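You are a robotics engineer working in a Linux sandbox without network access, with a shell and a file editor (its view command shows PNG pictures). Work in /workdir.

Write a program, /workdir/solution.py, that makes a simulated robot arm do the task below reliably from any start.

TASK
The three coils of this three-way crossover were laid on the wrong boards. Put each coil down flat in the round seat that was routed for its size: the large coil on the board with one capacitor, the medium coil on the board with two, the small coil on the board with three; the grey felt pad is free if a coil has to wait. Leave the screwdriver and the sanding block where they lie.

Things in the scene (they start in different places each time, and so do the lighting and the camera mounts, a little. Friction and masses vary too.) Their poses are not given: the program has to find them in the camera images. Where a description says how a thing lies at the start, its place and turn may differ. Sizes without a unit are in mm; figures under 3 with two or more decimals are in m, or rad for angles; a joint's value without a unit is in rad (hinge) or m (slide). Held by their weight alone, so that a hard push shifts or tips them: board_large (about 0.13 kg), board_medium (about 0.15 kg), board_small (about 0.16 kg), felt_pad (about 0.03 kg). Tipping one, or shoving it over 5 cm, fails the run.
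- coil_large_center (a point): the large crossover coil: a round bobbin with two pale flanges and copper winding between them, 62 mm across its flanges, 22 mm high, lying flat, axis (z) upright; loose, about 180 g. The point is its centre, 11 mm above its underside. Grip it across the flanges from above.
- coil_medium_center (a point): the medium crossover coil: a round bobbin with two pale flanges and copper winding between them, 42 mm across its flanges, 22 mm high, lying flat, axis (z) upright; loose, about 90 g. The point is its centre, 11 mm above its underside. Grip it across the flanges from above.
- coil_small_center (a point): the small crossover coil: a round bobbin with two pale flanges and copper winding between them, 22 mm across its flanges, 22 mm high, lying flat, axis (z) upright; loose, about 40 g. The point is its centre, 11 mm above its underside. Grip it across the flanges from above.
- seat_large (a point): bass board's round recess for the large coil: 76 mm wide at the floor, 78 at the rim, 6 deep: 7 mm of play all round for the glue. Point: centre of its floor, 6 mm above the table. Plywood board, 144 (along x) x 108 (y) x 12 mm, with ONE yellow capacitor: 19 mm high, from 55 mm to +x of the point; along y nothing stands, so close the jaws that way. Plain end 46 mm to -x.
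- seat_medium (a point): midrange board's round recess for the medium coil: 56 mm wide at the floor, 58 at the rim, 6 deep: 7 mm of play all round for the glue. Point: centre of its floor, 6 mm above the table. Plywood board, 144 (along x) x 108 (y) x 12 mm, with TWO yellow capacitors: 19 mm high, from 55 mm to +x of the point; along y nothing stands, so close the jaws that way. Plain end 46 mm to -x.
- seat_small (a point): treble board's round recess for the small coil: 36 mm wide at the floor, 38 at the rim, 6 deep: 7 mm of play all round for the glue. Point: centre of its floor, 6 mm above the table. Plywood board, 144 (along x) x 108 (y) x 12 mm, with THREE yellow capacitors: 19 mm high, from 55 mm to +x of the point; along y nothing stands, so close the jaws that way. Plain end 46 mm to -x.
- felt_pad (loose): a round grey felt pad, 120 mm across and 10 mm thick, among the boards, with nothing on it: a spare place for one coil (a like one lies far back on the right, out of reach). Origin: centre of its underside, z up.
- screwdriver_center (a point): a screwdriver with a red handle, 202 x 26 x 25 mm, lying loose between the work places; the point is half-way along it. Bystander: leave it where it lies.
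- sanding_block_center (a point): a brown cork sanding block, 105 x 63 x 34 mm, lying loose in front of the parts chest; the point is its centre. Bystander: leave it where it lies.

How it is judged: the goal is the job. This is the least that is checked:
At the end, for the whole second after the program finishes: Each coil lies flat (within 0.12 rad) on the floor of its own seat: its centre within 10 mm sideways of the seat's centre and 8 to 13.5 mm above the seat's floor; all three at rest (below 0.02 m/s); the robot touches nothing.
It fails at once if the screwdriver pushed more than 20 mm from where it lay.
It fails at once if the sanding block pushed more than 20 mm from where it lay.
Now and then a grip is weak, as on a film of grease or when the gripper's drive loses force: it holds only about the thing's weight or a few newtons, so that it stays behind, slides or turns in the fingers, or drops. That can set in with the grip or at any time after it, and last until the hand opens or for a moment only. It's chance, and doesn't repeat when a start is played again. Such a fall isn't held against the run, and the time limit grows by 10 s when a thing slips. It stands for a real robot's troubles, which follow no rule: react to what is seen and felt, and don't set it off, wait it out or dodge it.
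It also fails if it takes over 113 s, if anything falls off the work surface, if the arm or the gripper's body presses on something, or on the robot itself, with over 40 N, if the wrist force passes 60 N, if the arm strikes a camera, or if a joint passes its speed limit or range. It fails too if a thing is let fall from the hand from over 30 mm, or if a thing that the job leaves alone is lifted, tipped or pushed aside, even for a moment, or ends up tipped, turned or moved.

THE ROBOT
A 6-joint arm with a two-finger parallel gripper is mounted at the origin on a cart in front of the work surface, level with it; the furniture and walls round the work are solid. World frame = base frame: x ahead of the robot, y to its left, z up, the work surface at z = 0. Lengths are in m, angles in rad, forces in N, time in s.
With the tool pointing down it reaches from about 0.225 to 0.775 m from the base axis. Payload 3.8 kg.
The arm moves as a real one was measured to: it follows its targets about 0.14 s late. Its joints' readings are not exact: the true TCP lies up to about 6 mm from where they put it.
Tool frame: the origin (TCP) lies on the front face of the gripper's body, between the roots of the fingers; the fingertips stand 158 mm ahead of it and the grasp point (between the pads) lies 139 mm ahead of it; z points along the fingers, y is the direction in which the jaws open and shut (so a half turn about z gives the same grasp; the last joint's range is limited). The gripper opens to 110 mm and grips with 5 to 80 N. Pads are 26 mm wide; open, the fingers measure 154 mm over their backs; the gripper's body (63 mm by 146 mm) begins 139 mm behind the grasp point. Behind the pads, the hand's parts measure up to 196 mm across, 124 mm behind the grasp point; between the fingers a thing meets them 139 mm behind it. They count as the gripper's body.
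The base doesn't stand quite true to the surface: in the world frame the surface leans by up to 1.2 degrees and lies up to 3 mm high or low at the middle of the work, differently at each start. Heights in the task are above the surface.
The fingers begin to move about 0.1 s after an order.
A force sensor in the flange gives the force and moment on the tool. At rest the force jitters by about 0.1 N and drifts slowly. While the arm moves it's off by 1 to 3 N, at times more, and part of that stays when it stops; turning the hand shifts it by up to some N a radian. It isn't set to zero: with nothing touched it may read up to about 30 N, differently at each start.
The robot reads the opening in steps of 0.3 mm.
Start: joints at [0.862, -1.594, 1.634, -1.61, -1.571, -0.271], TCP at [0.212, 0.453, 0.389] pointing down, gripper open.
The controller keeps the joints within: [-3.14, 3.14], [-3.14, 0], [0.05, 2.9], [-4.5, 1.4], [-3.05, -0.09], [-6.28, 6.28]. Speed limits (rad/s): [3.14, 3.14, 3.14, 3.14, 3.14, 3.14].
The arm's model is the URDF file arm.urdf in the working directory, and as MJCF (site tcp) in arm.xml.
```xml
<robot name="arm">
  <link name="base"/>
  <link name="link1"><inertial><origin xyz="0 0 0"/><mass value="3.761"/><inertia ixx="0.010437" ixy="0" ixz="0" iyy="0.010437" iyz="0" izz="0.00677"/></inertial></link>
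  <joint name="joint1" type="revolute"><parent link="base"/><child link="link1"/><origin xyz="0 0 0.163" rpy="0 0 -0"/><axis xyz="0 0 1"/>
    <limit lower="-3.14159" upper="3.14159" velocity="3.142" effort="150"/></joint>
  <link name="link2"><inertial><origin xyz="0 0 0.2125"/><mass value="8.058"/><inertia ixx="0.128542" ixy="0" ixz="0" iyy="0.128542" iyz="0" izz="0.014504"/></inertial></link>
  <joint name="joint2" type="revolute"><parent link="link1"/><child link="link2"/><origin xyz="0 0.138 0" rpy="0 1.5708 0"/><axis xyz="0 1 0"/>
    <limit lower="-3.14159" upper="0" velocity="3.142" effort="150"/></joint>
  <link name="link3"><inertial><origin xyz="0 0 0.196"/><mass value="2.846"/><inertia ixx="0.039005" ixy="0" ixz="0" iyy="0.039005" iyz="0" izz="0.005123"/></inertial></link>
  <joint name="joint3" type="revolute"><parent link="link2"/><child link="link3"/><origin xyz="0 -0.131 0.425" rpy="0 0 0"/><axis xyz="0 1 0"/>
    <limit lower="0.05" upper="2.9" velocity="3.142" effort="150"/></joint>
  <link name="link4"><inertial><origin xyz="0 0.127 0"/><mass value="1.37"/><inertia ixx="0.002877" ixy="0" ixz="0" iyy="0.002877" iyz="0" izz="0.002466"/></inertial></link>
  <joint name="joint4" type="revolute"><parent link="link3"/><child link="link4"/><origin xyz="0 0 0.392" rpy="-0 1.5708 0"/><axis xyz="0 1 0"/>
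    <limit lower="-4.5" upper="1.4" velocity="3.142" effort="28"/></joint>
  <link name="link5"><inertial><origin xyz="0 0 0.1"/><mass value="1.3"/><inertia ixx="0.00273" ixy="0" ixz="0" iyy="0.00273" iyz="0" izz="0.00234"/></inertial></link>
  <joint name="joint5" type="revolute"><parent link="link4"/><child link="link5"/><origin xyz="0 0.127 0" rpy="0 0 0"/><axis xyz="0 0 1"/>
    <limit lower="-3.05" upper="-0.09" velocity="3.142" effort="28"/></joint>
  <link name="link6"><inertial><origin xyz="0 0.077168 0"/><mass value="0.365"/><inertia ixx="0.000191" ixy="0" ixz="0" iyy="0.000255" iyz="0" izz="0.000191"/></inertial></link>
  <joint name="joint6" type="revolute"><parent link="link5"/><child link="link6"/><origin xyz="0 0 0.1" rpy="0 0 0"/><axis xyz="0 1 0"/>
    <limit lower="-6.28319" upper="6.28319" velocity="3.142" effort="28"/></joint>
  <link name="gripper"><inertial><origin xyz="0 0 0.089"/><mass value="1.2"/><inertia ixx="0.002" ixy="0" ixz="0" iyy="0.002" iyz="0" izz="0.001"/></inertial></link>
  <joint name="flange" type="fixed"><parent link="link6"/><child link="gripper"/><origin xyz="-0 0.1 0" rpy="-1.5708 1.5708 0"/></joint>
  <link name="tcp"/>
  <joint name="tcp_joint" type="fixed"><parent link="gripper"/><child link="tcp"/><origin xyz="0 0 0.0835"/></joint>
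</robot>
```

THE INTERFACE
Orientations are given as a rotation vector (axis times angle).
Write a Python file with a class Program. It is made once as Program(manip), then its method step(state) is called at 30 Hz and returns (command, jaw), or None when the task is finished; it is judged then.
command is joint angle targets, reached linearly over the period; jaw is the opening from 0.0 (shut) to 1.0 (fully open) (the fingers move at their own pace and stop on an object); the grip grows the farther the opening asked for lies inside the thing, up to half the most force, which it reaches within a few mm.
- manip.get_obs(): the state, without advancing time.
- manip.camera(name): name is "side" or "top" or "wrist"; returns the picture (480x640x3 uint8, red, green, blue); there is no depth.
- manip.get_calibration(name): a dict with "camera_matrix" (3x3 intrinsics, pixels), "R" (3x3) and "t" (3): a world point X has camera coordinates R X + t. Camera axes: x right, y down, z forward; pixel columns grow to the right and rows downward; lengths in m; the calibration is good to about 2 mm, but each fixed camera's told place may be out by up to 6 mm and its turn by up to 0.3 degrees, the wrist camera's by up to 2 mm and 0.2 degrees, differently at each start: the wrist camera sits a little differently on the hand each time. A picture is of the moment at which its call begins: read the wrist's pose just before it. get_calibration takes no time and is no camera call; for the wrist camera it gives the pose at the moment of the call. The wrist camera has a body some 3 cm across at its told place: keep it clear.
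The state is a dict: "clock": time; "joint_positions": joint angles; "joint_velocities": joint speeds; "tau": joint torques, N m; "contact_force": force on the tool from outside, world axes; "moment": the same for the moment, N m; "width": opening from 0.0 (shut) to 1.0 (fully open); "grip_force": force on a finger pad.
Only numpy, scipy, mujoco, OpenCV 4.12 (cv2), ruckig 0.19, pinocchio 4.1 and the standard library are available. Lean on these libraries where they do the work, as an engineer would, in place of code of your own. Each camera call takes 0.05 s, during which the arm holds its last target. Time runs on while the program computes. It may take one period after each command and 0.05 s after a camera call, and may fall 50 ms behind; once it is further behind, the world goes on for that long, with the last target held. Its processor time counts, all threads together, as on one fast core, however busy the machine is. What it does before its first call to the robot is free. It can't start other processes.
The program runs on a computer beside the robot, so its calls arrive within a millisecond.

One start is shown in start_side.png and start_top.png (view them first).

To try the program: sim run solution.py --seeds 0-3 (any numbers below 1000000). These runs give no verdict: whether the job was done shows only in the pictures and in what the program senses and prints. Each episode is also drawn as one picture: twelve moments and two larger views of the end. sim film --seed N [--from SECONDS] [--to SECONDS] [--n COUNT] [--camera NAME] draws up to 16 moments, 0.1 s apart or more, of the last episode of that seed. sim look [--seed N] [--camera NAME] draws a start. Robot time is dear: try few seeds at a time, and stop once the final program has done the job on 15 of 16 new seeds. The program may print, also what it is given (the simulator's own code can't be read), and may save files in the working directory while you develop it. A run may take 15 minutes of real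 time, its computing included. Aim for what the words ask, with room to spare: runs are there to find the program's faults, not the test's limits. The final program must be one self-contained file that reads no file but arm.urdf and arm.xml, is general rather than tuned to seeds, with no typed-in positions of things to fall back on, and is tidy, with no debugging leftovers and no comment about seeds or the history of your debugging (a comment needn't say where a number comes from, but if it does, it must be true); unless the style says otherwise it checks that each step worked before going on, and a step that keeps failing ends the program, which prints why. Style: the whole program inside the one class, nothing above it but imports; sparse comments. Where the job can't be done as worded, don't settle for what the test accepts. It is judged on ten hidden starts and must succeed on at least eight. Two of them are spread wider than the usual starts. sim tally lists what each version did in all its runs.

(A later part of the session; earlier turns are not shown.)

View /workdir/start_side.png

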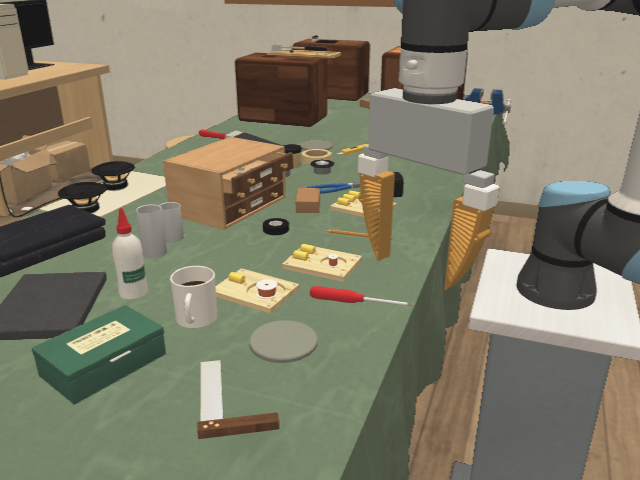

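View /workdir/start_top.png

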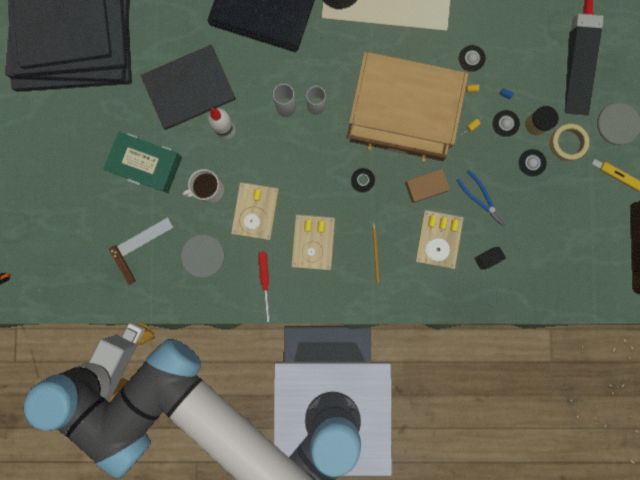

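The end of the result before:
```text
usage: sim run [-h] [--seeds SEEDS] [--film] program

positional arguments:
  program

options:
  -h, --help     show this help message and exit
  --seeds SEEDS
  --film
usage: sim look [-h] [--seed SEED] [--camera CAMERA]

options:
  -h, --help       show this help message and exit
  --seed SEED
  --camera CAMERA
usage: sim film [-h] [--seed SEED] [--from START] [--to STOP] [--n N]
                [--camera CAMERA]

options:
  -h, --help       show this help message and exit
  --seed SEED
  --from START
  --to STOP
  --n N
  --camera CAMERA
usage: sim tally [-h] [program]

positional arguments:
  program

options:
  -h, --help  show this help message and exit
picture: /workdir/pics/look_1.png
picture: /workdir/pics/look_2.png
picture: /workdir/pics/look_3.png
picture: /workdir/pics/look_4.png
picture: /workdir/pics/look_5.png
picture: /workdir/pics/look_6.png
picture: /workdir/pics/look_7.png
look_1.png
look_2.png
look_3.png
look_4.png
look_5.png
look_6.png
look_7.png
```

```bash
cd /workdir; python -c "
import cv2,numpy as np
I=[cv2.imread(f'pics/look_{i}.png') for i in range(1,8)]
print([i.shape for i in I])
cv2.imwrite('m.png',np.vstack([np.hstack(I[0:2]),np.hstack(I[2:4]),np.hstack(I[4:6])]))"
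```

View /workdir/m.png

View /workdir/pics/look_7.png

```text
[(480, 640, 3), (480, 640, 3), (480, 640, 3), (480, 640, 3), (480, 640, 3), (480, 640, 3), (480, 640, 3)]
```

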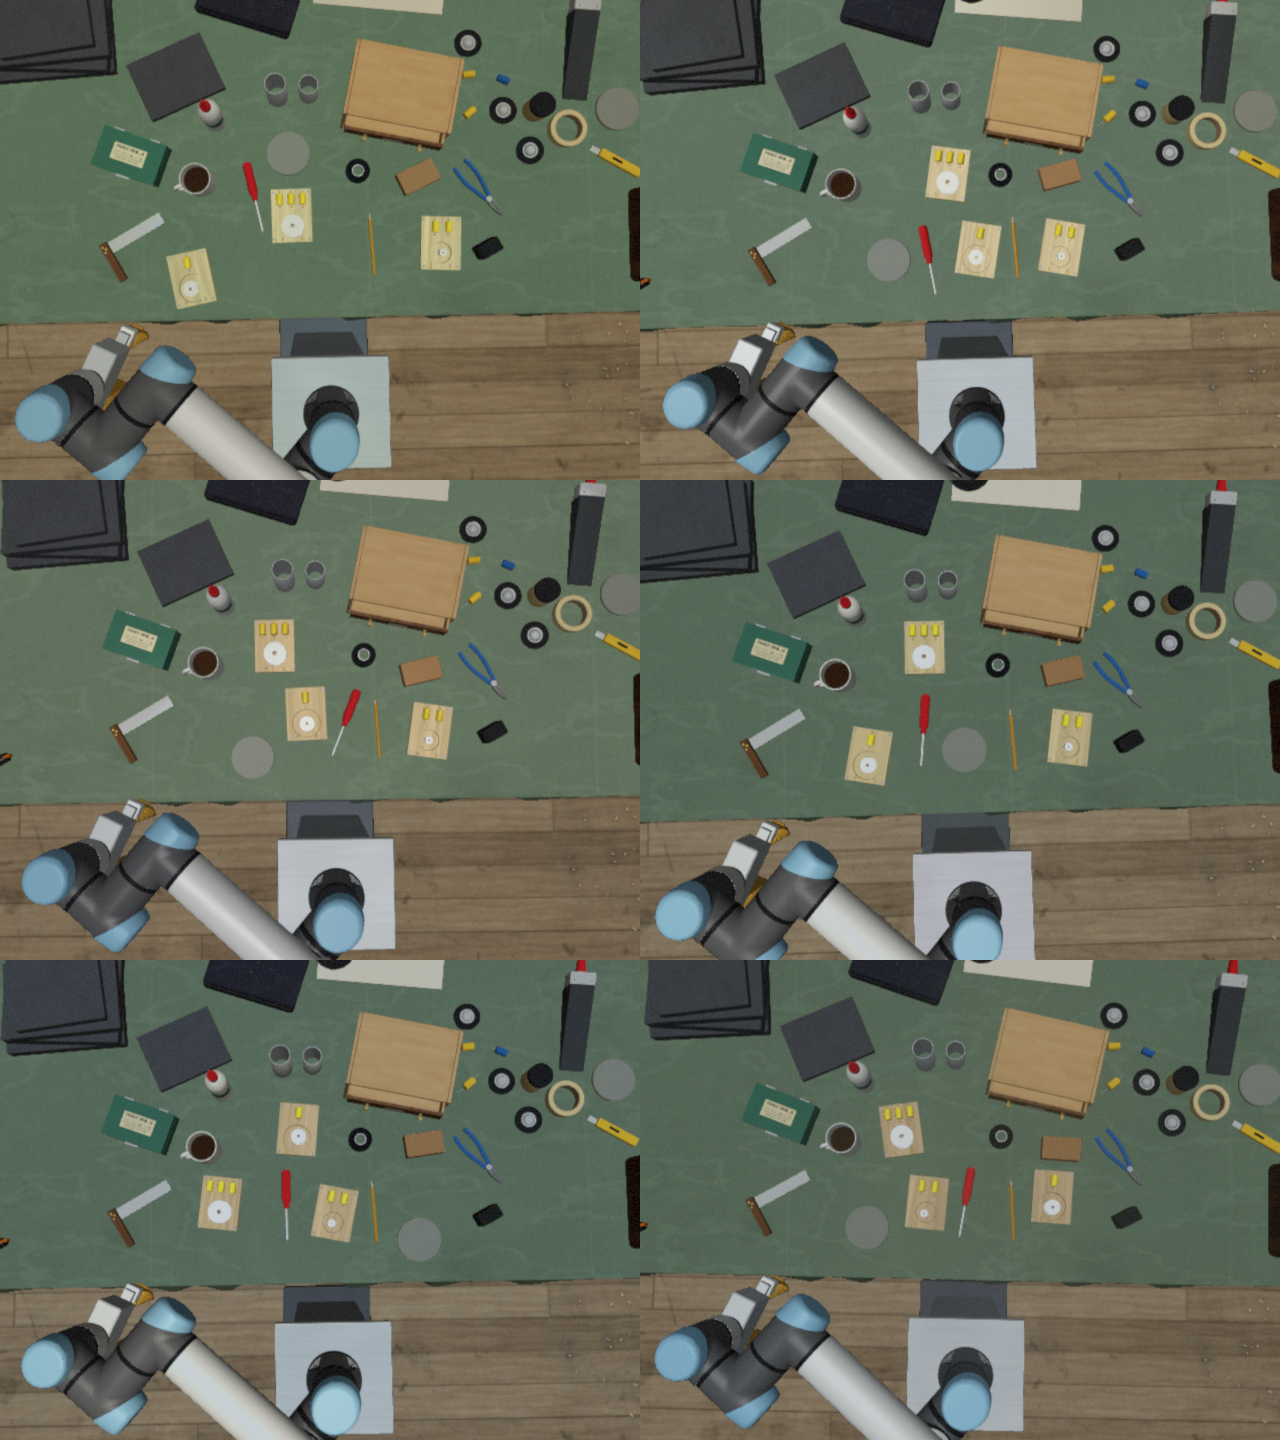

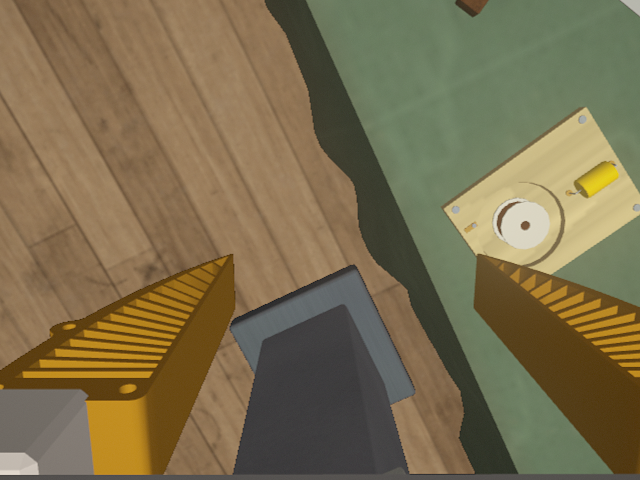

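```bash
cd /workdir; mkdir -p data; cat > probe0.py <<'E'
import numpy as np, pickle, time, os
class Program:
    def __init__(s,m): s.m=m
    def step(s,st):
        d={'st':st}
        for c in ('top','side','wrist'):
            d[c]=(s.m.camera(c),s.m.get_calibration(c))
        n=len([f for f in os.listdir('data') if f.startswith('p0')])
        pickle.dump(d,open(f'data/p0_{time.time_ns()}.pkl','wb'))
        print(st,[d[c][1] for c in ('top','side','wrist')])
        return None
E
sim run probe0.py --seeds 1; ls data
```

```text
seed 1: ran (1.45 s)
  peaks (forces smoothed over 0.04 s; joint_speed as a share of its limit): {'wrist_N': 0.03, 'joint_speed': 0.0}
  printed:
    {'clock': 0.0, 'joint_positions': array([ 0.861708, -1.594284,  1.6338  , -1.610328, -1.570788, -0.271284]), 'joint_velocities': array([-4.63047627e-04,  2.69631309e-04, -1.62460199e-03, -7.04776240e-05,
            1.56816189e-03,  1.20050362e-03]), 'tau': array([-4.51418186e-01, -2.29852934e+01, -2.45557919e+01, -2.85146990e+00,
            6.22581807e-03,  3.04253164e-02]), 'contact_force': array([  1.89324172, -12.46319088,  -5.60237759]), 'moment': array([ 0.01856204, -0.06496763,  0.1677519 ]), 'grip_force': 0.0, 'width': 0.9996923076923077} [{'camera_matrix': array([[497.77714736,   0.        , 314.63632068],
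           [  0.        , 497.77714736, 236.17760045],
           [  0.        ,   0.        ,   1.        ]]), 'R': array([[-0.01920008, -0.99978779,  0.00746496],
           [-0.99975389,  0.01911537, -0.0112586 ],
           [ 0.01111352, -0.00767929, -0.99990875]]), 't': array([0.05070038, 0.4735765 , 1.35248553])}, {'camera_matrix': array([[603.1902406 ,   0.        , 315.12272364],
           [  0.        , 603.1902406 , 240.53156592],
           [  0.        ,   0.        ,   1.        ]]), 'R': array([[-0.94641742, -0.32281344,  0.00924991],
           [-0.14624043,  0.40285545, -0.90350497],
           [ 0.28793717, -0.85644555, -0.42847779]]), 't': array([0.46487731, 0.09537692, 1.248247  ])}, {'camera_matrix': array([[503.57031128,   0.        , 315.98463789],
           [  0.        , 503.57031128, 231.25011712],
           [  0.        ,   0.        ,   1.        ]]), 'R': array([[ 9.05880980e-01, -4.23532245e-01,  2.97056991e-04],
           [-4.13862001e-01, -8.85048114e-01,  2.13091719e-01],
           [-8.99883042e-02, -1.93158675e-01, -9.77032155e-01]]), 't': array([0.01956124, 0.46181435, 0.56430275])}]
1 run
p0_1799215522911487436.pkl
```

```bash
cd /workdir; sim run probe0.py --seeds 2-13 | grep -c ran; cat > kin.py <<'E'
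import mujoco, numpy as np
M=mujoco.MjModel.from_xml_path('arm.xml');D=mujoco.MjData(M)
def fk(q):
    D.qpos[:]=q; mujoco.mj_kinematics(M,D); return D.site_xpos[0].copy(),D.site_xmat[0].reshape(3,3).copy()
E
python -c "
from kin import *
import pickle,glob,cv2
np.set_printoptions(precision=4,suppress=True)
T=[]
for f in sorted(glob.glob('data/p0*')):
    d=pickle.load(open(f,'rb')); p,R=fk(d['st']['joint_positions']); c=d['wrist'][1]
    C=-c['R'].T@c['t']; print(p,R.T@(C-p),c['camera_matrix'][0,0]); 
    t=d['top'][1]; print('  top',-t['R'].T@t['t'])
    T.append(cv2.resize(d['top'][0][110:330,140:520,::-1],None,fx=1.6,fy=1.6,interpolation=cv2.INTER_CUBIC))
print(R, R.T@c['R'].T)
t=d['side'][1]; print('  side',-t['R'].T@t['t'])
cv2.imwrite('m.png',np.vstack([np.hstack(T[i:i+3]) for i in (1,4,7,10)]))
"
```

View /workdir/m.png

```text
12
[0.212  0.4529 0.3889] [-0.0714  0.0199 -0.064 ] 503.5703112751067
  top [0.4594 0.052  1.3573]
[0.212  0.4529 0.3889] [-0.0714  0.0199 -0.064 ] 503.5703112751067
  top [0.4127 0.0255 1.3837]
[0.2119 0.4529 0.3889] [-0.0714  0.0199 -0.064 ] 503.5703112751067
  top [0.4111 0.0346 1.3767]
[0.2119 0.4528 0.3889] [-0.0714  0.0199 -0.0641] 503.5703112751067
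  top [0.4183 0.0238 1.3846]
[0.212  0.4528 0.3889] [-0.0715  0.0199 -0.064 ] 503.5703112751067
  top [0.4547 0.0545 1.3567]
[0.212  0.4528 0.3889] [-0.0715  0.02   -0.064 ] 503.5703112751067
  top [0.4398 0.0266 1.3851]
[0.212  0.4529 0.3889] [-0.0714  0.02   -0.064 ] 503.5703112751067
  top [0.425  0.0388 1.3532]
[0.212  0.4529 0.3889] [-0.0714  0.0199 -0.064 ] 503.5703112751067
  top [0.422  0.0583 1.376 ]
[0.2119 0.4528 0.3889] [-0.0715  0.0199 -0.0641] 503.5703112751067
  top [0.4276 0.0543 1.3831]
[0.212  0.4529 0.3889] [-0.0714  0.0199 -0.0641] 503.5703112751067
  top [0.445  0.0347 1.3894]
[0.212  0.4529 0.3889] [-0.0714  0.0199 -0.064 ] 503.5703112751067
  top [0.4039 0.0563 1.3512]
[0.212  0.4529 0.3889] [-0.0714  0.0199 -0.064 ] 503.5703112751067
  top [0.4005 0.054  1.3855]
[0.2119 0.4528 0.3889] [-0.0715  0.0199 -0.064 ] 503.5703112751067
  top [0.4541 0.0267 1.3638]
[[-0.4239 -0.9057 -0.    ]
 [-0.9057  0.4239 -0.    ]
 [ 0.      0.     -1.    ]] [[-0.0004  0.977   0.2131]
 [-1.     -0.0003 -0.0004]
 [-0.0003 -0.2131  0.977 ]]
  side [0.1013 1.1526 0.6035]
```

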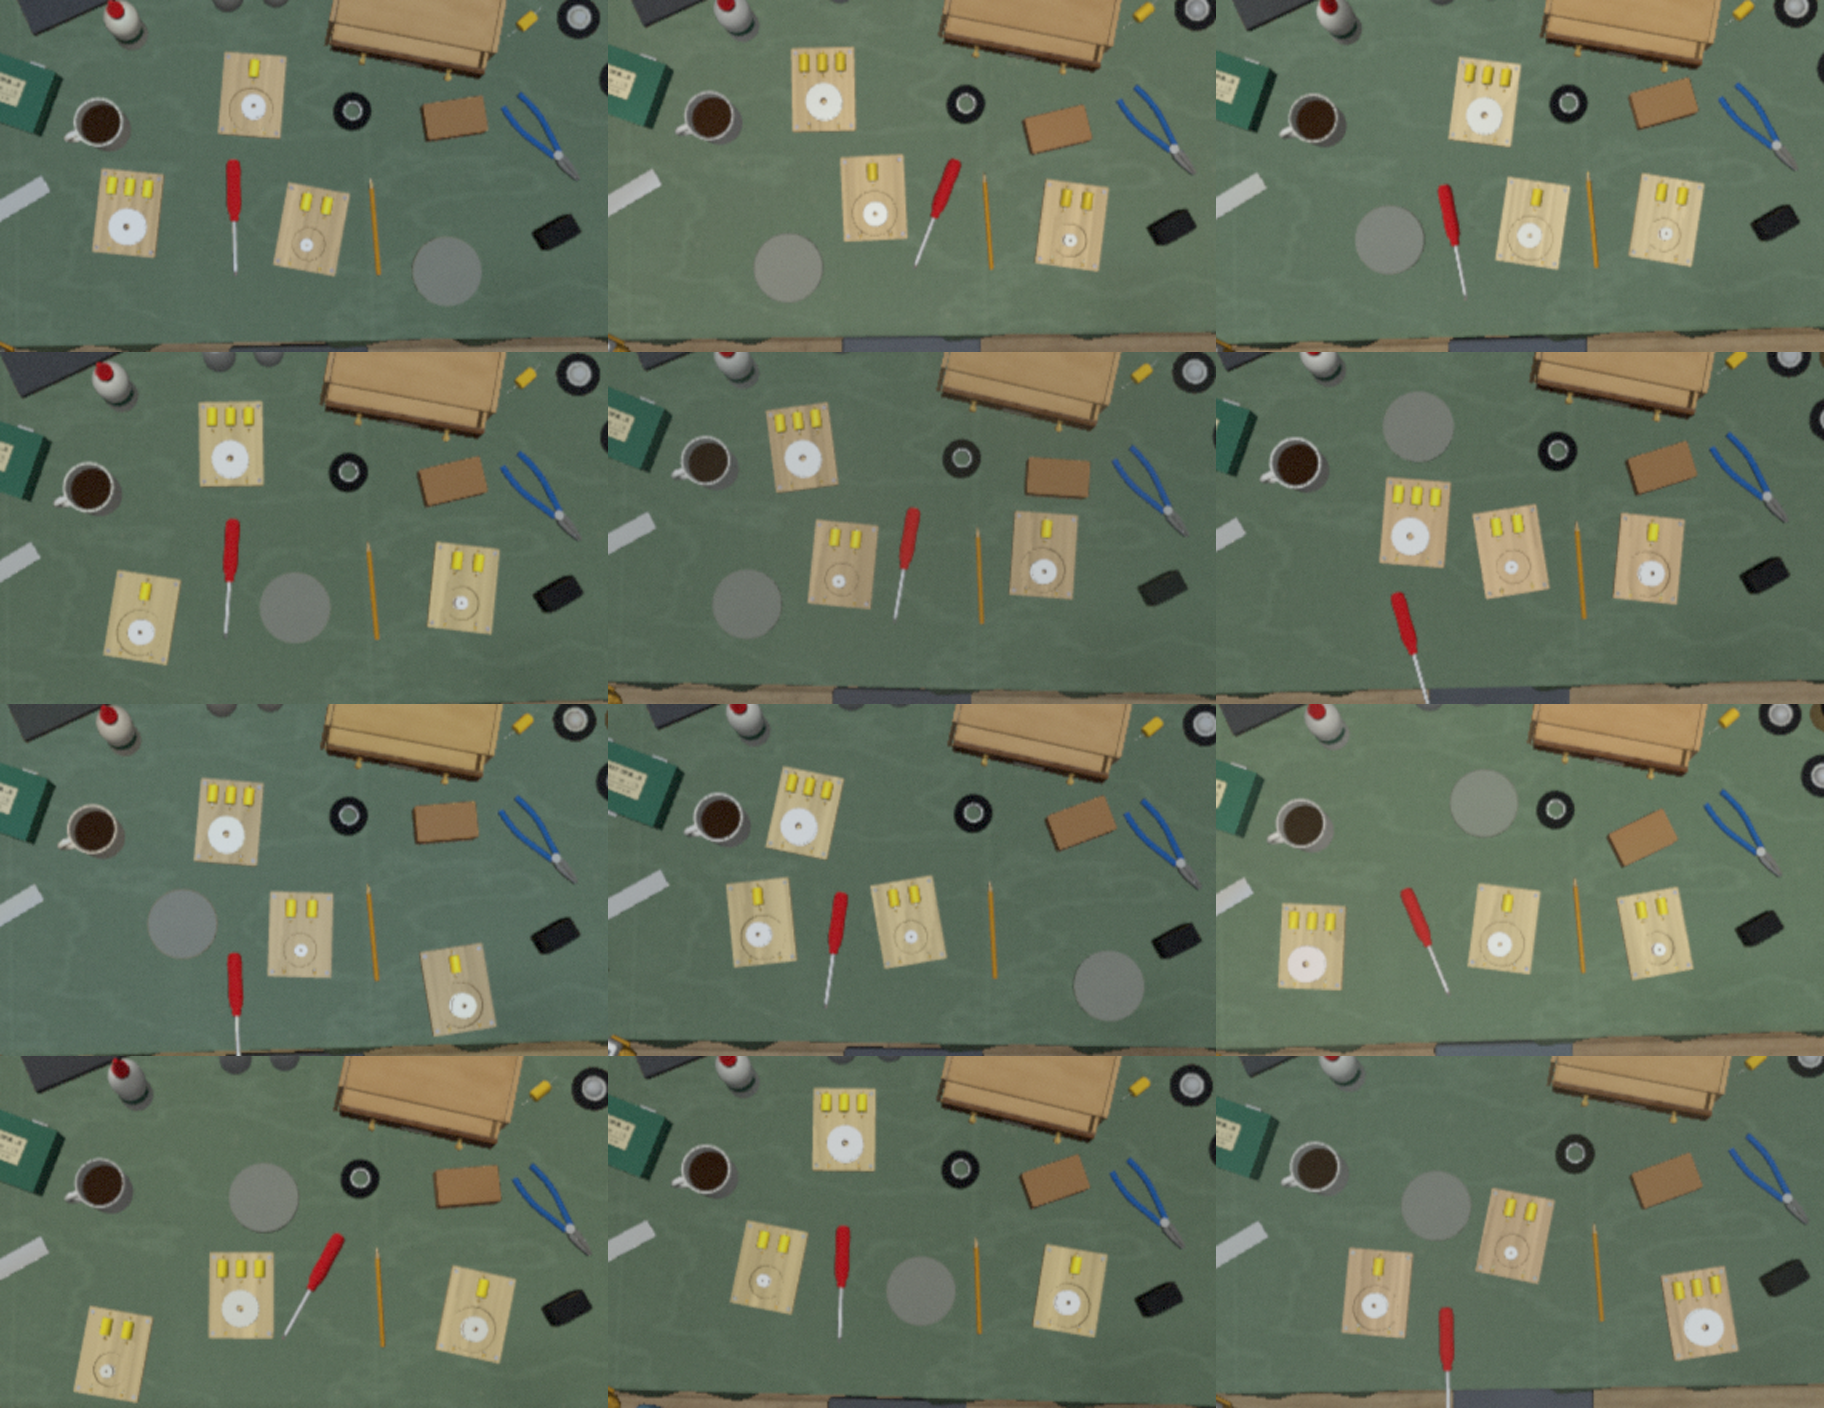

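```bash
cd /workdir; cat > base.py <<'E'
import cv2
import mujoco
import numpy as np
import ruckig
from scipy.spatial.transform import Rotation


class Program:
    DT = 1 / 30
    TIP = 0.158
    def __init__(self, manip):
        self.manip = manip
        self.model = mujoco.MjModel.from_xml_path("arm.xml")
        self.data = mujoco.MjData(self.model)
        self.state = manip.get_obs()
        self.q = np.array(self.state["joint_positions"])
        self.pos, self.rot = self.fk(self.q)
        self.jaw = 1.0
        self.job = self.run()

    def step(self, state):
        self.state = state
        try:
            next(self.job)
        except StopIteration:
            return None
        return self.q.copy(), self.jaw

    def fk(self, q):
        self.data.qpos[:] = q
        mujoco.mj_kinematics(self.model, self.data)
        rot = self.data.site_xmat[0].reshape(3, 3).copy()
        return self.data.site_xpos[0] + self.TIP * rot[:, 2], rot

    def ik(self, pos, rot, q):
        jac = np.zeros((6, 6))
        for _ in range(30):
            p, r = self.fk(q)
            err = np.r_[pos - p, Rotation.from_matrix(rot @ r.T).as_rotvec()]
            if np.abs(err).max() < 1e-5:
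                return q
            mujoco.mj_comPos(self.model, self.data)
            mujoco.mj_jac(self.model, self.data, jac[:3], jac[3:], p, self.model.site_bodyid[0])
            q = q + np.clip(np.linalg.solve(jac.T @ jac + 1e-6 * np.eye(6), jac.T @ err), -0.3, 0.3)
        return None

    @staticmethod
    def down(yaw):
        return Rotation.from_euler("z", yaw).as_matrix() @ np.diag([-1.0, 1.0, -1.0])

    def move(self, pos, rot=None, speed=0.4, accel=1.0):
        p0, r0 = self.pos, self.rot
        turn = Rotation.from_matrix((r0 if rot is None else rot) @ r0.T).as_rotvec()
        span = max(np.linalg.norm(pos - p0), 0.25 * np.linalg.norm(turn), 1e-4)
        inp, traj = ruckig.InputParameter(1), ruckig.Trajectory(1)
        inp.current_position, inp.target_position = [0.0], [span]
        inp.max_velocity, inp.max_acceleration, inp.max_jerk = [speed], [accel], [8 * accel]
        ruckig.Ruckig(1).calculate(inp, traj)
        for t in np.arange(self.DT, traj.duration + self.DT, self.DT):
            s = traj.at_time(min(t, traj.duration))[0][0] / span
            self.pos, self.rot = p0 + s * (pos - p0), Rotation.from_rotvec(s * turn).as_matrix() @ r0
            self.q = self.ik(self.pos, self.rot, self.q)
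            yield

    def wait(self, t):
        for _ in range(round(t / self.DT)):
            yield

    def shoot(self, name):
        cal = self.manip.get_calibration(name)
        return self.manip.camera(name), np.array(cal["camera_matrix"]) @ np.c_[cal["R"], cal["t"]]

    def overview(self, shot):
        img, P = shot
        res = 0.002
        A = np.array([[0, -res, 0.9], [-res, 0, 0.65], [0, 0, 0.012], [0, 0, 1]])
        flat = cv2.warpPerspective(img, P @ A, (650, 330), flags=cv2.INTER_LINEAR | cv2.WARP_INVERSE_MAP)
        lab = cv2.cvtColor(cv2.GaussianBlur(flat, (0, 0), 1).astype(np.float32) / 255, cv2.COLOR_RGB2Lab)
        table = np.median(lab.reshape(-1, 3), axis=0)
        mask = ((lab[..., 1] > table[1] + 5) & (lab[..., 0] > table[0] - 3)).astype(np.uint8)
        mask = cv2.morphologyEx(mask, cv2.MORPH_OPEN, np.ones((3, 3)))
        out=[]
        for c in cv2.findContours(mask, cv2.RETR_EXTERNAL, cv2.CHAIN_APPROX_NONE)[0]:
            (u,v),(w,h),a=cv2.minAreaRect(c)
            if 45<min(w,h) and max(w,h)<82:
                if w<h: a+=90
                d=A[:2,:2]@[np.cos(np.radians(a)),np.sin(np.radians(a))]
                out.append(((A@[u,v,1])[:2],np.arctan(d[1]/d[0]),max(w,h)*2,min(w,h)*2,cv2.contourArea(c)/w/h))
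        return flat,lab,table,mask,out
E
cat > t1.py <<'E'
from base import *
import pickle,glob
np.set_printoptions(precision=3,suppress=True)
T=[]
for f in sorted(glob.glob('data/p0*'))[1:]:
    d=pickle.load(open(f,'rb')); img,c=d['top']
    flat,lab,table,mask,out=Program.overview(None,(img,c['camera_matrix']@np.c_[c['R'],c['t']]))
    print(table)
    for o in out:
        u,v=int((0.65-o[0][1])/.002),int((0.9-o[0][0])/.002)
        print('   ',o[0],np.array(o[1:]),np.median(lab[v-22:v+22,u-22:u+22].reshape(-1,3),0),lab[v-35:v+22,u-22:u+22,2].max())
    T.append(np.where(mask[...,None],flat,flat//4)[...,::-1])
cv2.imwrite('m.png',np.vstack([np.hstack(T[i:i+3]) for i in (0,3,6,9)]))
E
python t1.py
```

View /workdir/m.png

```text
[ 42.291 -10.359   5.953]
    [ 0.374 -0.239] [ -1.571 114.    112.      0.786] [49.536 -3.781  1.281] 6.859375
    [ 0.451 -0.009] [ -0.206 145.908 110.034   0.961] [65.32   0.484 19.234] 64.703125
    [0.485 0.306] [ -0.118 146.633 112.129   0.962] [68.466 -0.703 18.641] 66.234375
    [0.686 0.088] [ -0.098 147.021 110.061   0.962] [66.626  0.594 19.172] 66.046875
[ 46.466 -10.062   9.109]
    [0.377 0.218] [ -1.571 116.    114.      0.783] [55.371 -3.109  5.25 ] 10.46875
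    [ 0.444 -0.268] [ -0.149 147.154 111.75    0.964] [70.77   1.188 23.625] 61.796875
    [0.496 0.07 ] [  0.033 146.519 110.539   0.964] [70.789  1.203 23.297] 61.03125
    [0.684 0.155] [  0.    148.    110.      0.979] [72.241 -0.094 22.969] 62.25
[ 46.344 -10.656   8.203]
    [0.433 0.232] [ -1.571 116.    114.      0.791] [54.126 -3.688  3.938] 9.140625
    [ 0.454 -0.245] [ -0.197 146.695 111.394   0.959] [75.751 -0.859 22.172] 68.125
    [ 0.455 -0.015] [ -0.182 147.052 110.354   0.96 ] [75.421 -0.844 21.938] 67.765625
    [0.668 0.061] [ -0.155 147.77  110.596   0.963] [77.563 -1.203 21.75 ] 68.203125
[ 42.261 -10.359   7.281]
    [0.423 0.018] [  0.    114.    112.      0.787] [49.249 -3.656  2.922] 7.90625
    [0.416 0.275] [ -0.191 144.86  109.516   0.961] [69.153 -1.703 22.172] 67.703125
    [ 0.448 -0.268] [ -0.146 145.087 110.517   0.96 ] [68.152 -1.828 22.25 ] 68.671875
    [0.704 0.116] [  0.    144.    108.      0.972] [70.67  -1.719 22.125] 68.984375
[41.284 -9.656  7.328]
    [0.394 0.278] [  0.    112.    112.      0.804] [47.98  -3.656  3.078] 8.046875
    [0.467 0.114] [ -0.073 147.211 110.762   0.96 ] [61.279  1.156 18.953] 60.609375
    [ 0.492 -0.23 ] [ -0.05  146.217 111.561   0.966] [60.876  1.125 18.5  ] 61.578125
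    [0.667 0.191] [  0.161 147.265 111.303   0.958] [63.937 -0.32  17.609] 61.578125
[ 42.426 -10.047   7.875]
    [ 0.47  -0.236] [ -0.118 147.199 111.971   0.963] [68.372  2.578 21.094] 66.921875
    [ 0.486 -0.004] [  0.144 148.253 111.285   0.962] [70.221  2.531 21.484] 66.09375
    [0.537 0.157] [ -0.1   148.659 111.842   0.962] [68.552  0.656 20.734] 66.703125
    [0.636 0.358] [-0.423 92.925 90.554  0.213] [33.78   0.539  7.32 ] 12.21875
    [0.7   0.149] [  0.    116.    114.      0.784] [49.701 -3.281  3.734] 8.84375
[ 43.933 -10.453   5.359]
    [ 0.35  -0.266] [  0.124 146.361 112.127   0.959] [65.295 -0.781 16.547] 66.234375
    [ 0.452 -0.   ] [ -0.055 145.775 109.72    0.964] [68.677 -0.711 17.031] 66.0625
    [0.476 0.202] [  1.429 116.814 115.117   0.778] [51.416 -3.344  0.203] 5.90625
    [0.649 0.118] [ -0.107 146.163 109.942   0.96 ] [68.262 -1.586 16.242] 67.546875
[ 41.974 -10.094   6.875]
    [ 0.365 -0.317] [ -1.571 118.    114.      0.782] [49.194 -3.25   2.516] 7.765625
    [0.468 0.28 ] [  0.118 144.693 109.607   0.961] [69.687 -1.406 20.656] 65.71875
    [0.471 0.027] [  0.18  145.255 108.762   0.964] [69.672 -1.562 21.078] 65.046875
    [0.658 0.208] [ -0.197 145.91  109.433   0.961] [71.478 -1.422 20.609] 65.140625
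[ 48.419 -11.312  10.266]
    [0.429 0.345] [ -0.077 147.411 112.744   0.959] [73.962 -0.438 22.141] 65.90625
    [ 0.435 -0.247] [  0.151 146.144 110.854   0.96 ] [75.244 -1.359 23.078] 66.734375
    [0.451 0.013] [ -0.155 146.411 110.287   0.959] [74.17  -1.188 22.469] 65.09375
    [0.669 0.042] [  0.    114.    112.      0.789] [56.165 -5.344  6.469] 11.234375
[ 44.238 -10.688   8.938]
    [0.346 0.325] [ -0.165 145.657 110.805   0.961] [68.921 -0.906 22.75 ] 68.515625
    [ 0.419 -0.281] [ -0.205 145.95  111.522   0.962] [69.345 -0.953 23.023] 69.40625
    [0.446 0.112] [  0.    144.    108.      0.971] [71.649 -1.625 22.5  ] 69.0
    [0.612 0.077] [  0.    116.    114.      0.784] [51.587 -3.625  4.25 ] 10.03125
[41.595 -9.938  8.031]
    [ 0.441 -0.017] [  0.    114.    114.      0.787] [48.828 -3.094  3.781] 8.734375
    [ 0.448 -0.274] [ -0.142 145.381 110.309   0.961] [69.043 -1.297 23.   ] 66.140625
    [0.475 0.245] [ -0.165 145.    109.49    0.958] [66.058 -1.297 23.078] 67.125
    [0.719 0.124] [  0.    146.    108.      0.976] [70.877 -1.312 22.953] 67.65625
[ 43.933 -10.      7.719]
    [ 0.389 -0.286] [  0.134 148.167 112.92    0.959] [69.717 -0.086 18.672] 62.328125
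    [0.434 0.259] [ -0.106 148.143 112.387   0.962] [67.523  2.281 18.844] 62.46875
    [0.526 0.023] [ -0.219 147.73  111.719   0.961] [65.295  2.328 19.203] 62.09375
    [0.58  0.157] [ -1.571 114.    112.      0.788] [50.806 -3.812  3.594] 8.375
```

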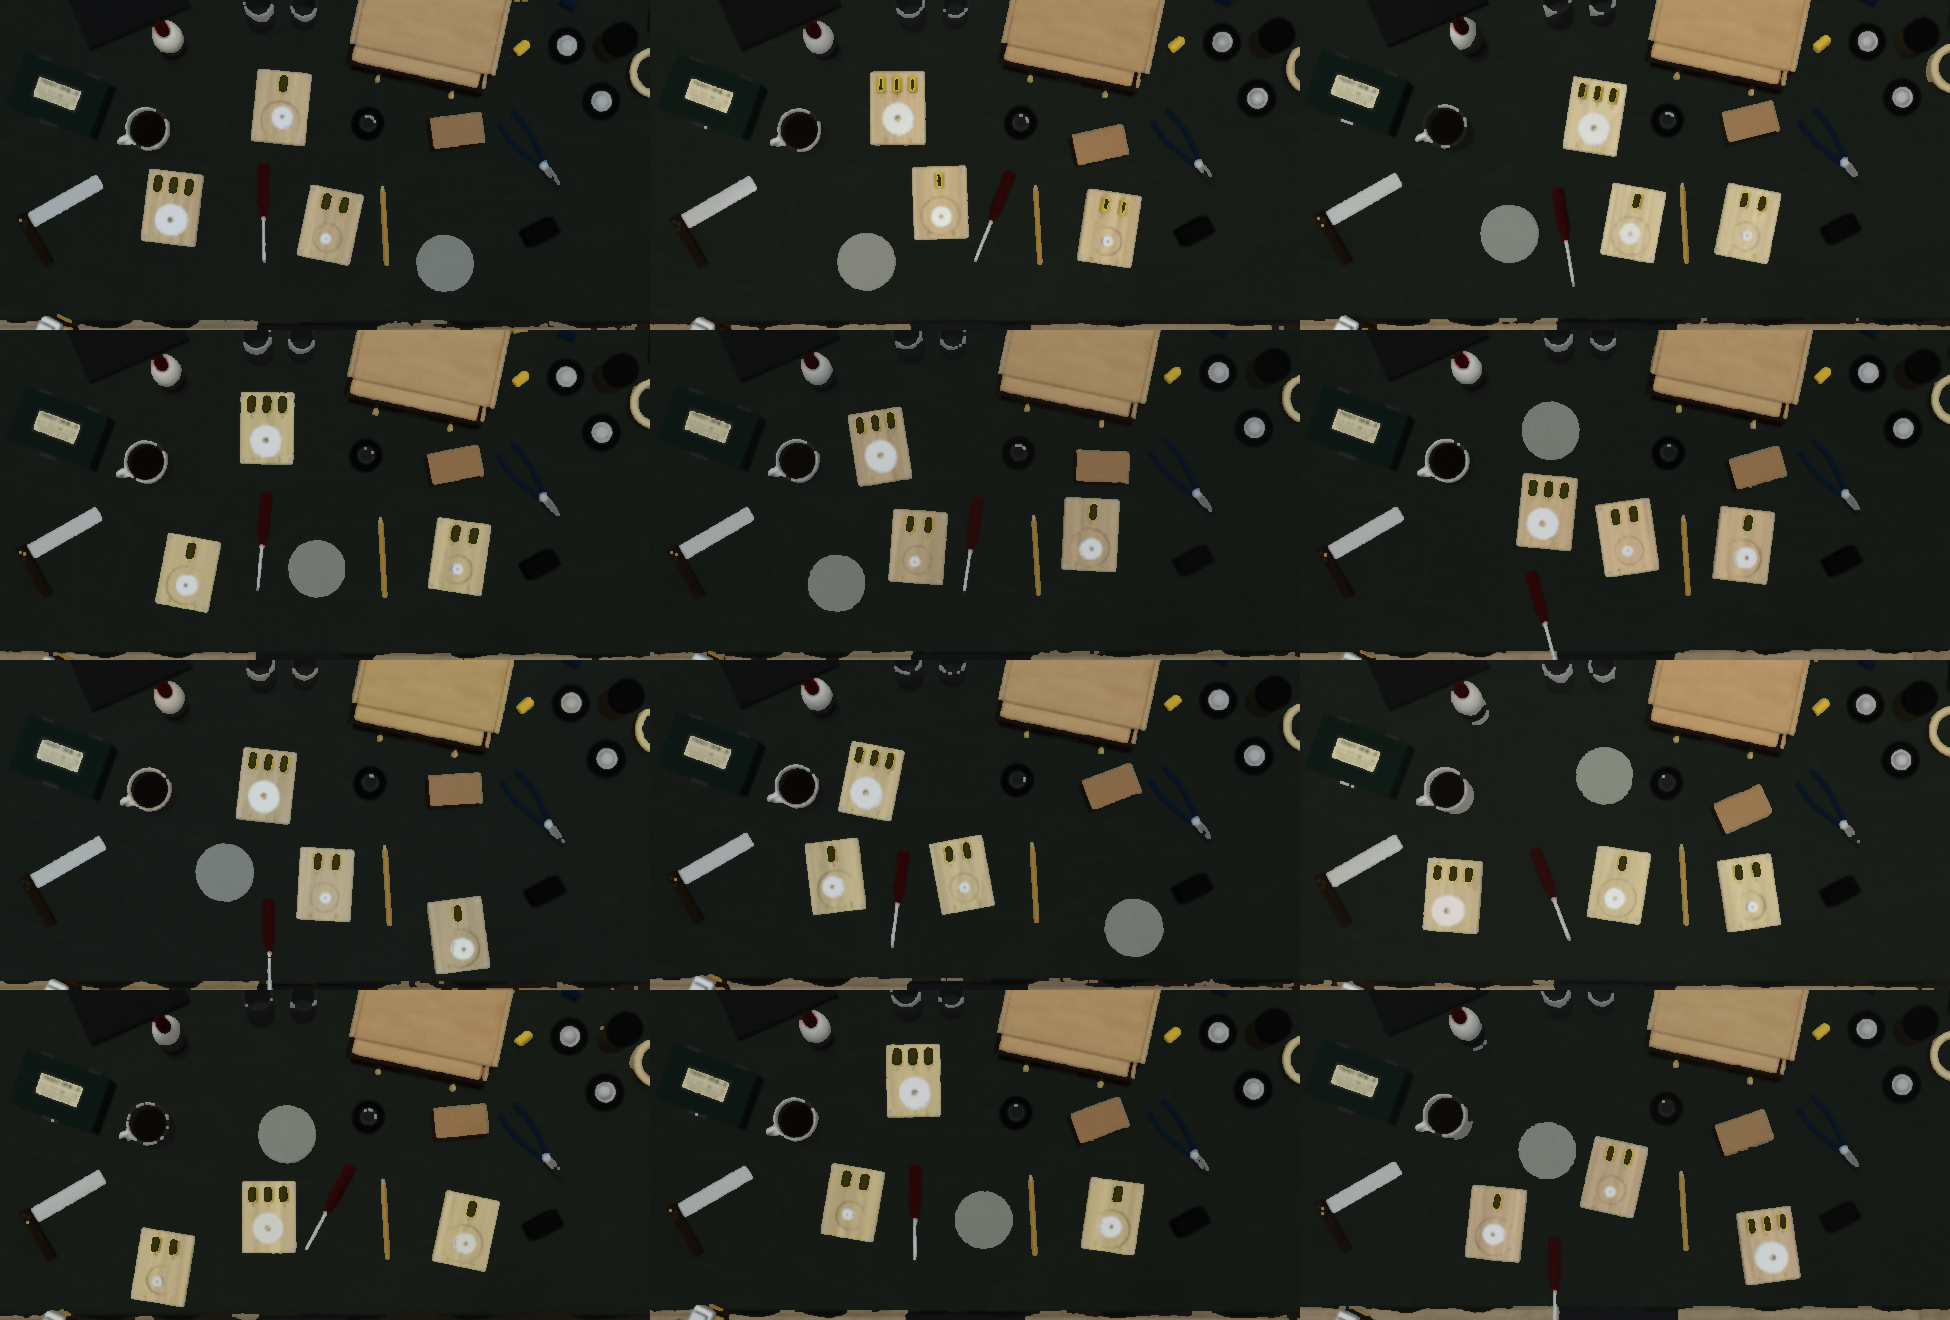

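```bash
cd /workdir; (cat base.py; cat <<'E'

    def run(self):
        import pickle,time
        top=self.shoot('top')
        out=[o for o in self.overview(top)[4] if o[4]>0.7]
        out.sort(key=lambda o:-o[0][1])
        rec={'top':top,'looks':[],'touch':[]}
        for i,(c,yaw,w,h,fill) in enumerate(out):
            board=fill>0.9
            if not board: yaw=0
            ex=np.array([np.cos(yaw),np.sin(yaw)])
            p=c-(0.026 if board else 0.03)*ex
            self.jaw=1.0
            if i==0: yield from self.move(np.r_[p,0.18],self.down(yaw))
            yield from self.move(np.r_[p,0.11],self.down(yaw))
            yield from self.wait(0.5)
            rec['looks'].append((board,np.r_[p,0.11],yaw,self.shoot('wrist'),self.state))
            if board:
                self.jaw=0.088/0.11
                yield from self.move(np.r_[p,0.035])
                yield from self.wait(0.5)
                rec['looks'].append((board,np.r_[p,0.035],yaw,self.shoot('wrist'),self.state))
                f0=self.state['contact_force'].copy(); L=[]
                while self.pos[2]>-0.005:
                    self.pos=self.pos-[0,0,0.012*self.DT]; self.q=self.ik(self.pos,self.rot,self.q); yield
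                    df=self.state['contact_force']-f0
                    L.append((self.pos[2],self.fk(self.state['joint_positions'])[0][2],*df))
                    if df[2]>5: break
                for k in range(8):
                    yield
                    L.append((self.pos[2],self.fk(self.state['joint_positions'])[0][2],*(self.state['contact_force']-f0)))
                rec['touch'].append(np.array(L))
                yield from self.move(np.r_[p,0.11])
        pickle.dump(rec,open(f'data/p1_{time.time_ns()}.pkl','wb'))
E
) > probe1.py; sim run probe1.py --seeds 2-3; python -c "
import pickle,glob,cv2,numpy as np
np.set_printoptions(precision=4,suppress=True)
d=pickle.load(open(sorted(glob.glob('data/p1*'))[0],'rb'))
T=[l[3][0][...,::-1] for l in d['looks']]; T+=[T[0]*0]*2
cv2.imwrite('m.png',np.vstack([np.hstack(T[i:i+3]) for i in (0,3,6)]))
for t in d['touch']: print(t[::8],'\n',t[-16:])
"
```

View /workdir/m.png

```text
seed 2: ran (21.93 s, 0.07 s of it while the program computed)
  peaks (forces smoothed over 0.04 s; joint_speed as a share of its limit): {'wrist_N': 22.56, 'joint_speed': 0.32}
seed 3: ran (22.35 s, 0.05 s of it while the program computed)
  peaks (forces smoothed over 0.04 s; joint_speed as a share of its limit): {'wrist_N': 22.27, 'joint_speed': 0.34}
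seed 2 drawn, picture: /workdir/pics/film_15_2.png
seed 3 drawn, picture: /workdir/pics/film_15_3.png
2 run
[[ 0.0346  0.035   0.1892  0.1507 -0.1315]
 [ 0.0314  0.0329 -0.072   0.4416 -0.427 ]
 [ 0.0282  0.0297  0.2093  0.0475  0.1009]
 [ 0.025   0.0265 -0.2686  0.2488 -0.0712]
 [ 0.0218  0.0233 -0.2866 -0.0944 -0.0095]
 [ 0.0186  0.0201 -0.0425 -0.2883 -0.0222]
 [ 0.0154  0.017  -0.9163 -0.1965  2.493 ]
 [ 0.015   0.0163 -4.0859 -0.6733 13.1664]] 
 [[ 0.0178  0.0193  0.2687 -0.1088 -0.6185]
 [ 0.0174  0.0189  0.0193  0.0676 -0.2527]
 [ 0.017   0.0185  0.326  -0.089  -0.552 ]
 [ 0.0166  0.0181  0.3582 -0.1769 -0.26  ]
 [ 0.0162  0.0178  0.0735 -0.4174 -0.1496]
 [ 0.0158  0.0174 -0.4428  0.0011  0.0816]
 [ 0.0154  0.017  -0.9163 -0.1965  2.493 ]
 [ 0.015   0.0167 -2.0502 -0.3427  5.5919]
 [ 0.015   0.0165 -3.2743 -0.3017  8.4641]
 [ 0.015   0.0164 -4.4195 -0.4469 11.1381]
 [ 0.015   0.0163 -4.2021 -0.6502 11.9777]
 [ 0.015   0.0163 -3.9435 -0.5583 12.2908]
 [ 0.015   0.0162 -4.0051 -0.5557 12.6539]
 [ 0.015   0.0162 -4.0041 -0.7675 13.0023]
 [ 0.015   0.0163 -4.0859 -0.6733 13.1664]
 [ 0.015   0.0162 -4.0136 -0.7554 13.2047]]
[[ 0.0346  0.035  -0.2338  0.1368 -0.0687]
 [ 0.0314  0.0329 -0.3538  0.3518 -0.0546]
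 [ 0.0282  0.0297  0.0939  0.1376 -0.5218]
 [ 0.025   0.0265  0.2549  0.3283 -0.0219]
 [ 0.0218  0.0233  0.0384  0.1511  0.1639]
 [ 0.0186  0.0202  0.1249 -0.0286 -0.388 ]
 [ 0.0154  0.0169  0.5099  0.4116 -0.3476]
 [ 0.0122  0.0137  0.0145  0.1795 -0.1741]
 [ 0.0098  0.0111 -4.4551  0.9168 16.4503]] 
 [[ 0.0126  0.0141  0.2221  0.0881 -0.4296]
 [ 0.0122  0.0137  0.0145  0.1795 -0.1741]
 [ 0.0118  0.0133  0.0595 -0.0417 -0.0748]
 [ 0.0114  0.0129 -0.0154 -0.0877 -0.2123]
 [ 0.011   0.0125 -0.0651 -0.3178 -0.082 ]
 [ 0.0106  0.0121 -0.2519  0.0103  0.8995]
 [ 0.0102  0.0118 -0.8385  0.1113  4.072 ]
 [ 0.0098  0.0115 -2.2082  0.1152  8.7153]
 [ 0.0098  0.0113 -3.6962  0.247  13.5401]
 [ 0.0098  0.0111 -4.4551  0.9168 16.4503]
 [ 0.0098  0.011  -4.6189  0.7612 19.1897]
 [ 0.0098  0.0109 -5.0787  0.7847 20.3356]
 [ 0.0098  0.0109 -5.2022  1.0194 20.8242]
 [ 0.0098  0.0109 -5.3487  0.9576 20.8182]
 [ 0.0098  0.0109 -5.313   0.8574 21.1803]
 [ 0.0098  0.0109 -5.0061  1.123  21.1682]]
[[ 0.0346  0.035  -0.1386  0.0018  0.1668]
 [ 0.0314  0.0329 -0.1423 -0.1146 -0.1334]
 [ 0.0282  0.0297  0.5708 -1.0366  0.1692]
 [ 0.025   0.0265  0.1524 -0.4755 -0.3927]
 [ 0.0218  0.0233 -0.1648 -0.2326 -0.4901]
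 [ 0.0186  0.0201 -0.2977 -0.2239 -0.2557]
 [ 0.0154  0.0169 -0.293  -0.7102  0.2089]
 [ 0.0122  0.0137  0.3115 -0.5198 -0.2602]
 [ 0.009   0.0105  0.1957 -0.3645 -0.1098]
 [ 0.007   0.0082 -3.7114  3.03   17.9432]] 
 [[ 0.0098  0.0113  0.018  -0.2936  0.175 ]
 [ 0.0094  0.0109  0.2309 -0.9065 -0.124 ]
 [ 0.009   0.0105  0.1957 -0.3645 -0.1098]
 [ 0.0086  0.0101  0.3033 -0.4353 -0.112 ]
 [ 0.0082  0.0097  0.2466  0.0351  0.0617]
 [ 0.0078  0.0093 -0.2263 -0.0106  1.0577]
 [ 0.0074  0.009  -0.9006  0.8071  4.3725]
 [ 0.007   0.0087 -1.8943  1.9558  8.9139]
 [ 0.007   0.0085 -2.5212  2.4656 12.9378]
 [ 0.007   0.0083 -3.3118  2.6516 16.1174]
 [ 0.007   0.0082 -3.7114  3.03   17.9432]
 [ 0.007   0.0081 -3.864   2.7034 18.6755]
 [ 0.007   0.0081 -4.1157  2.7151 19.2976]
 [ 0.007   0.0081 -3.9985  2.6434 19.7183]
 [ 0.007   0.0081 -4.1404  2.8857 19.8635]
 [ 0.007   0.0081 -4.1059  2.8317 19.8786]]
```

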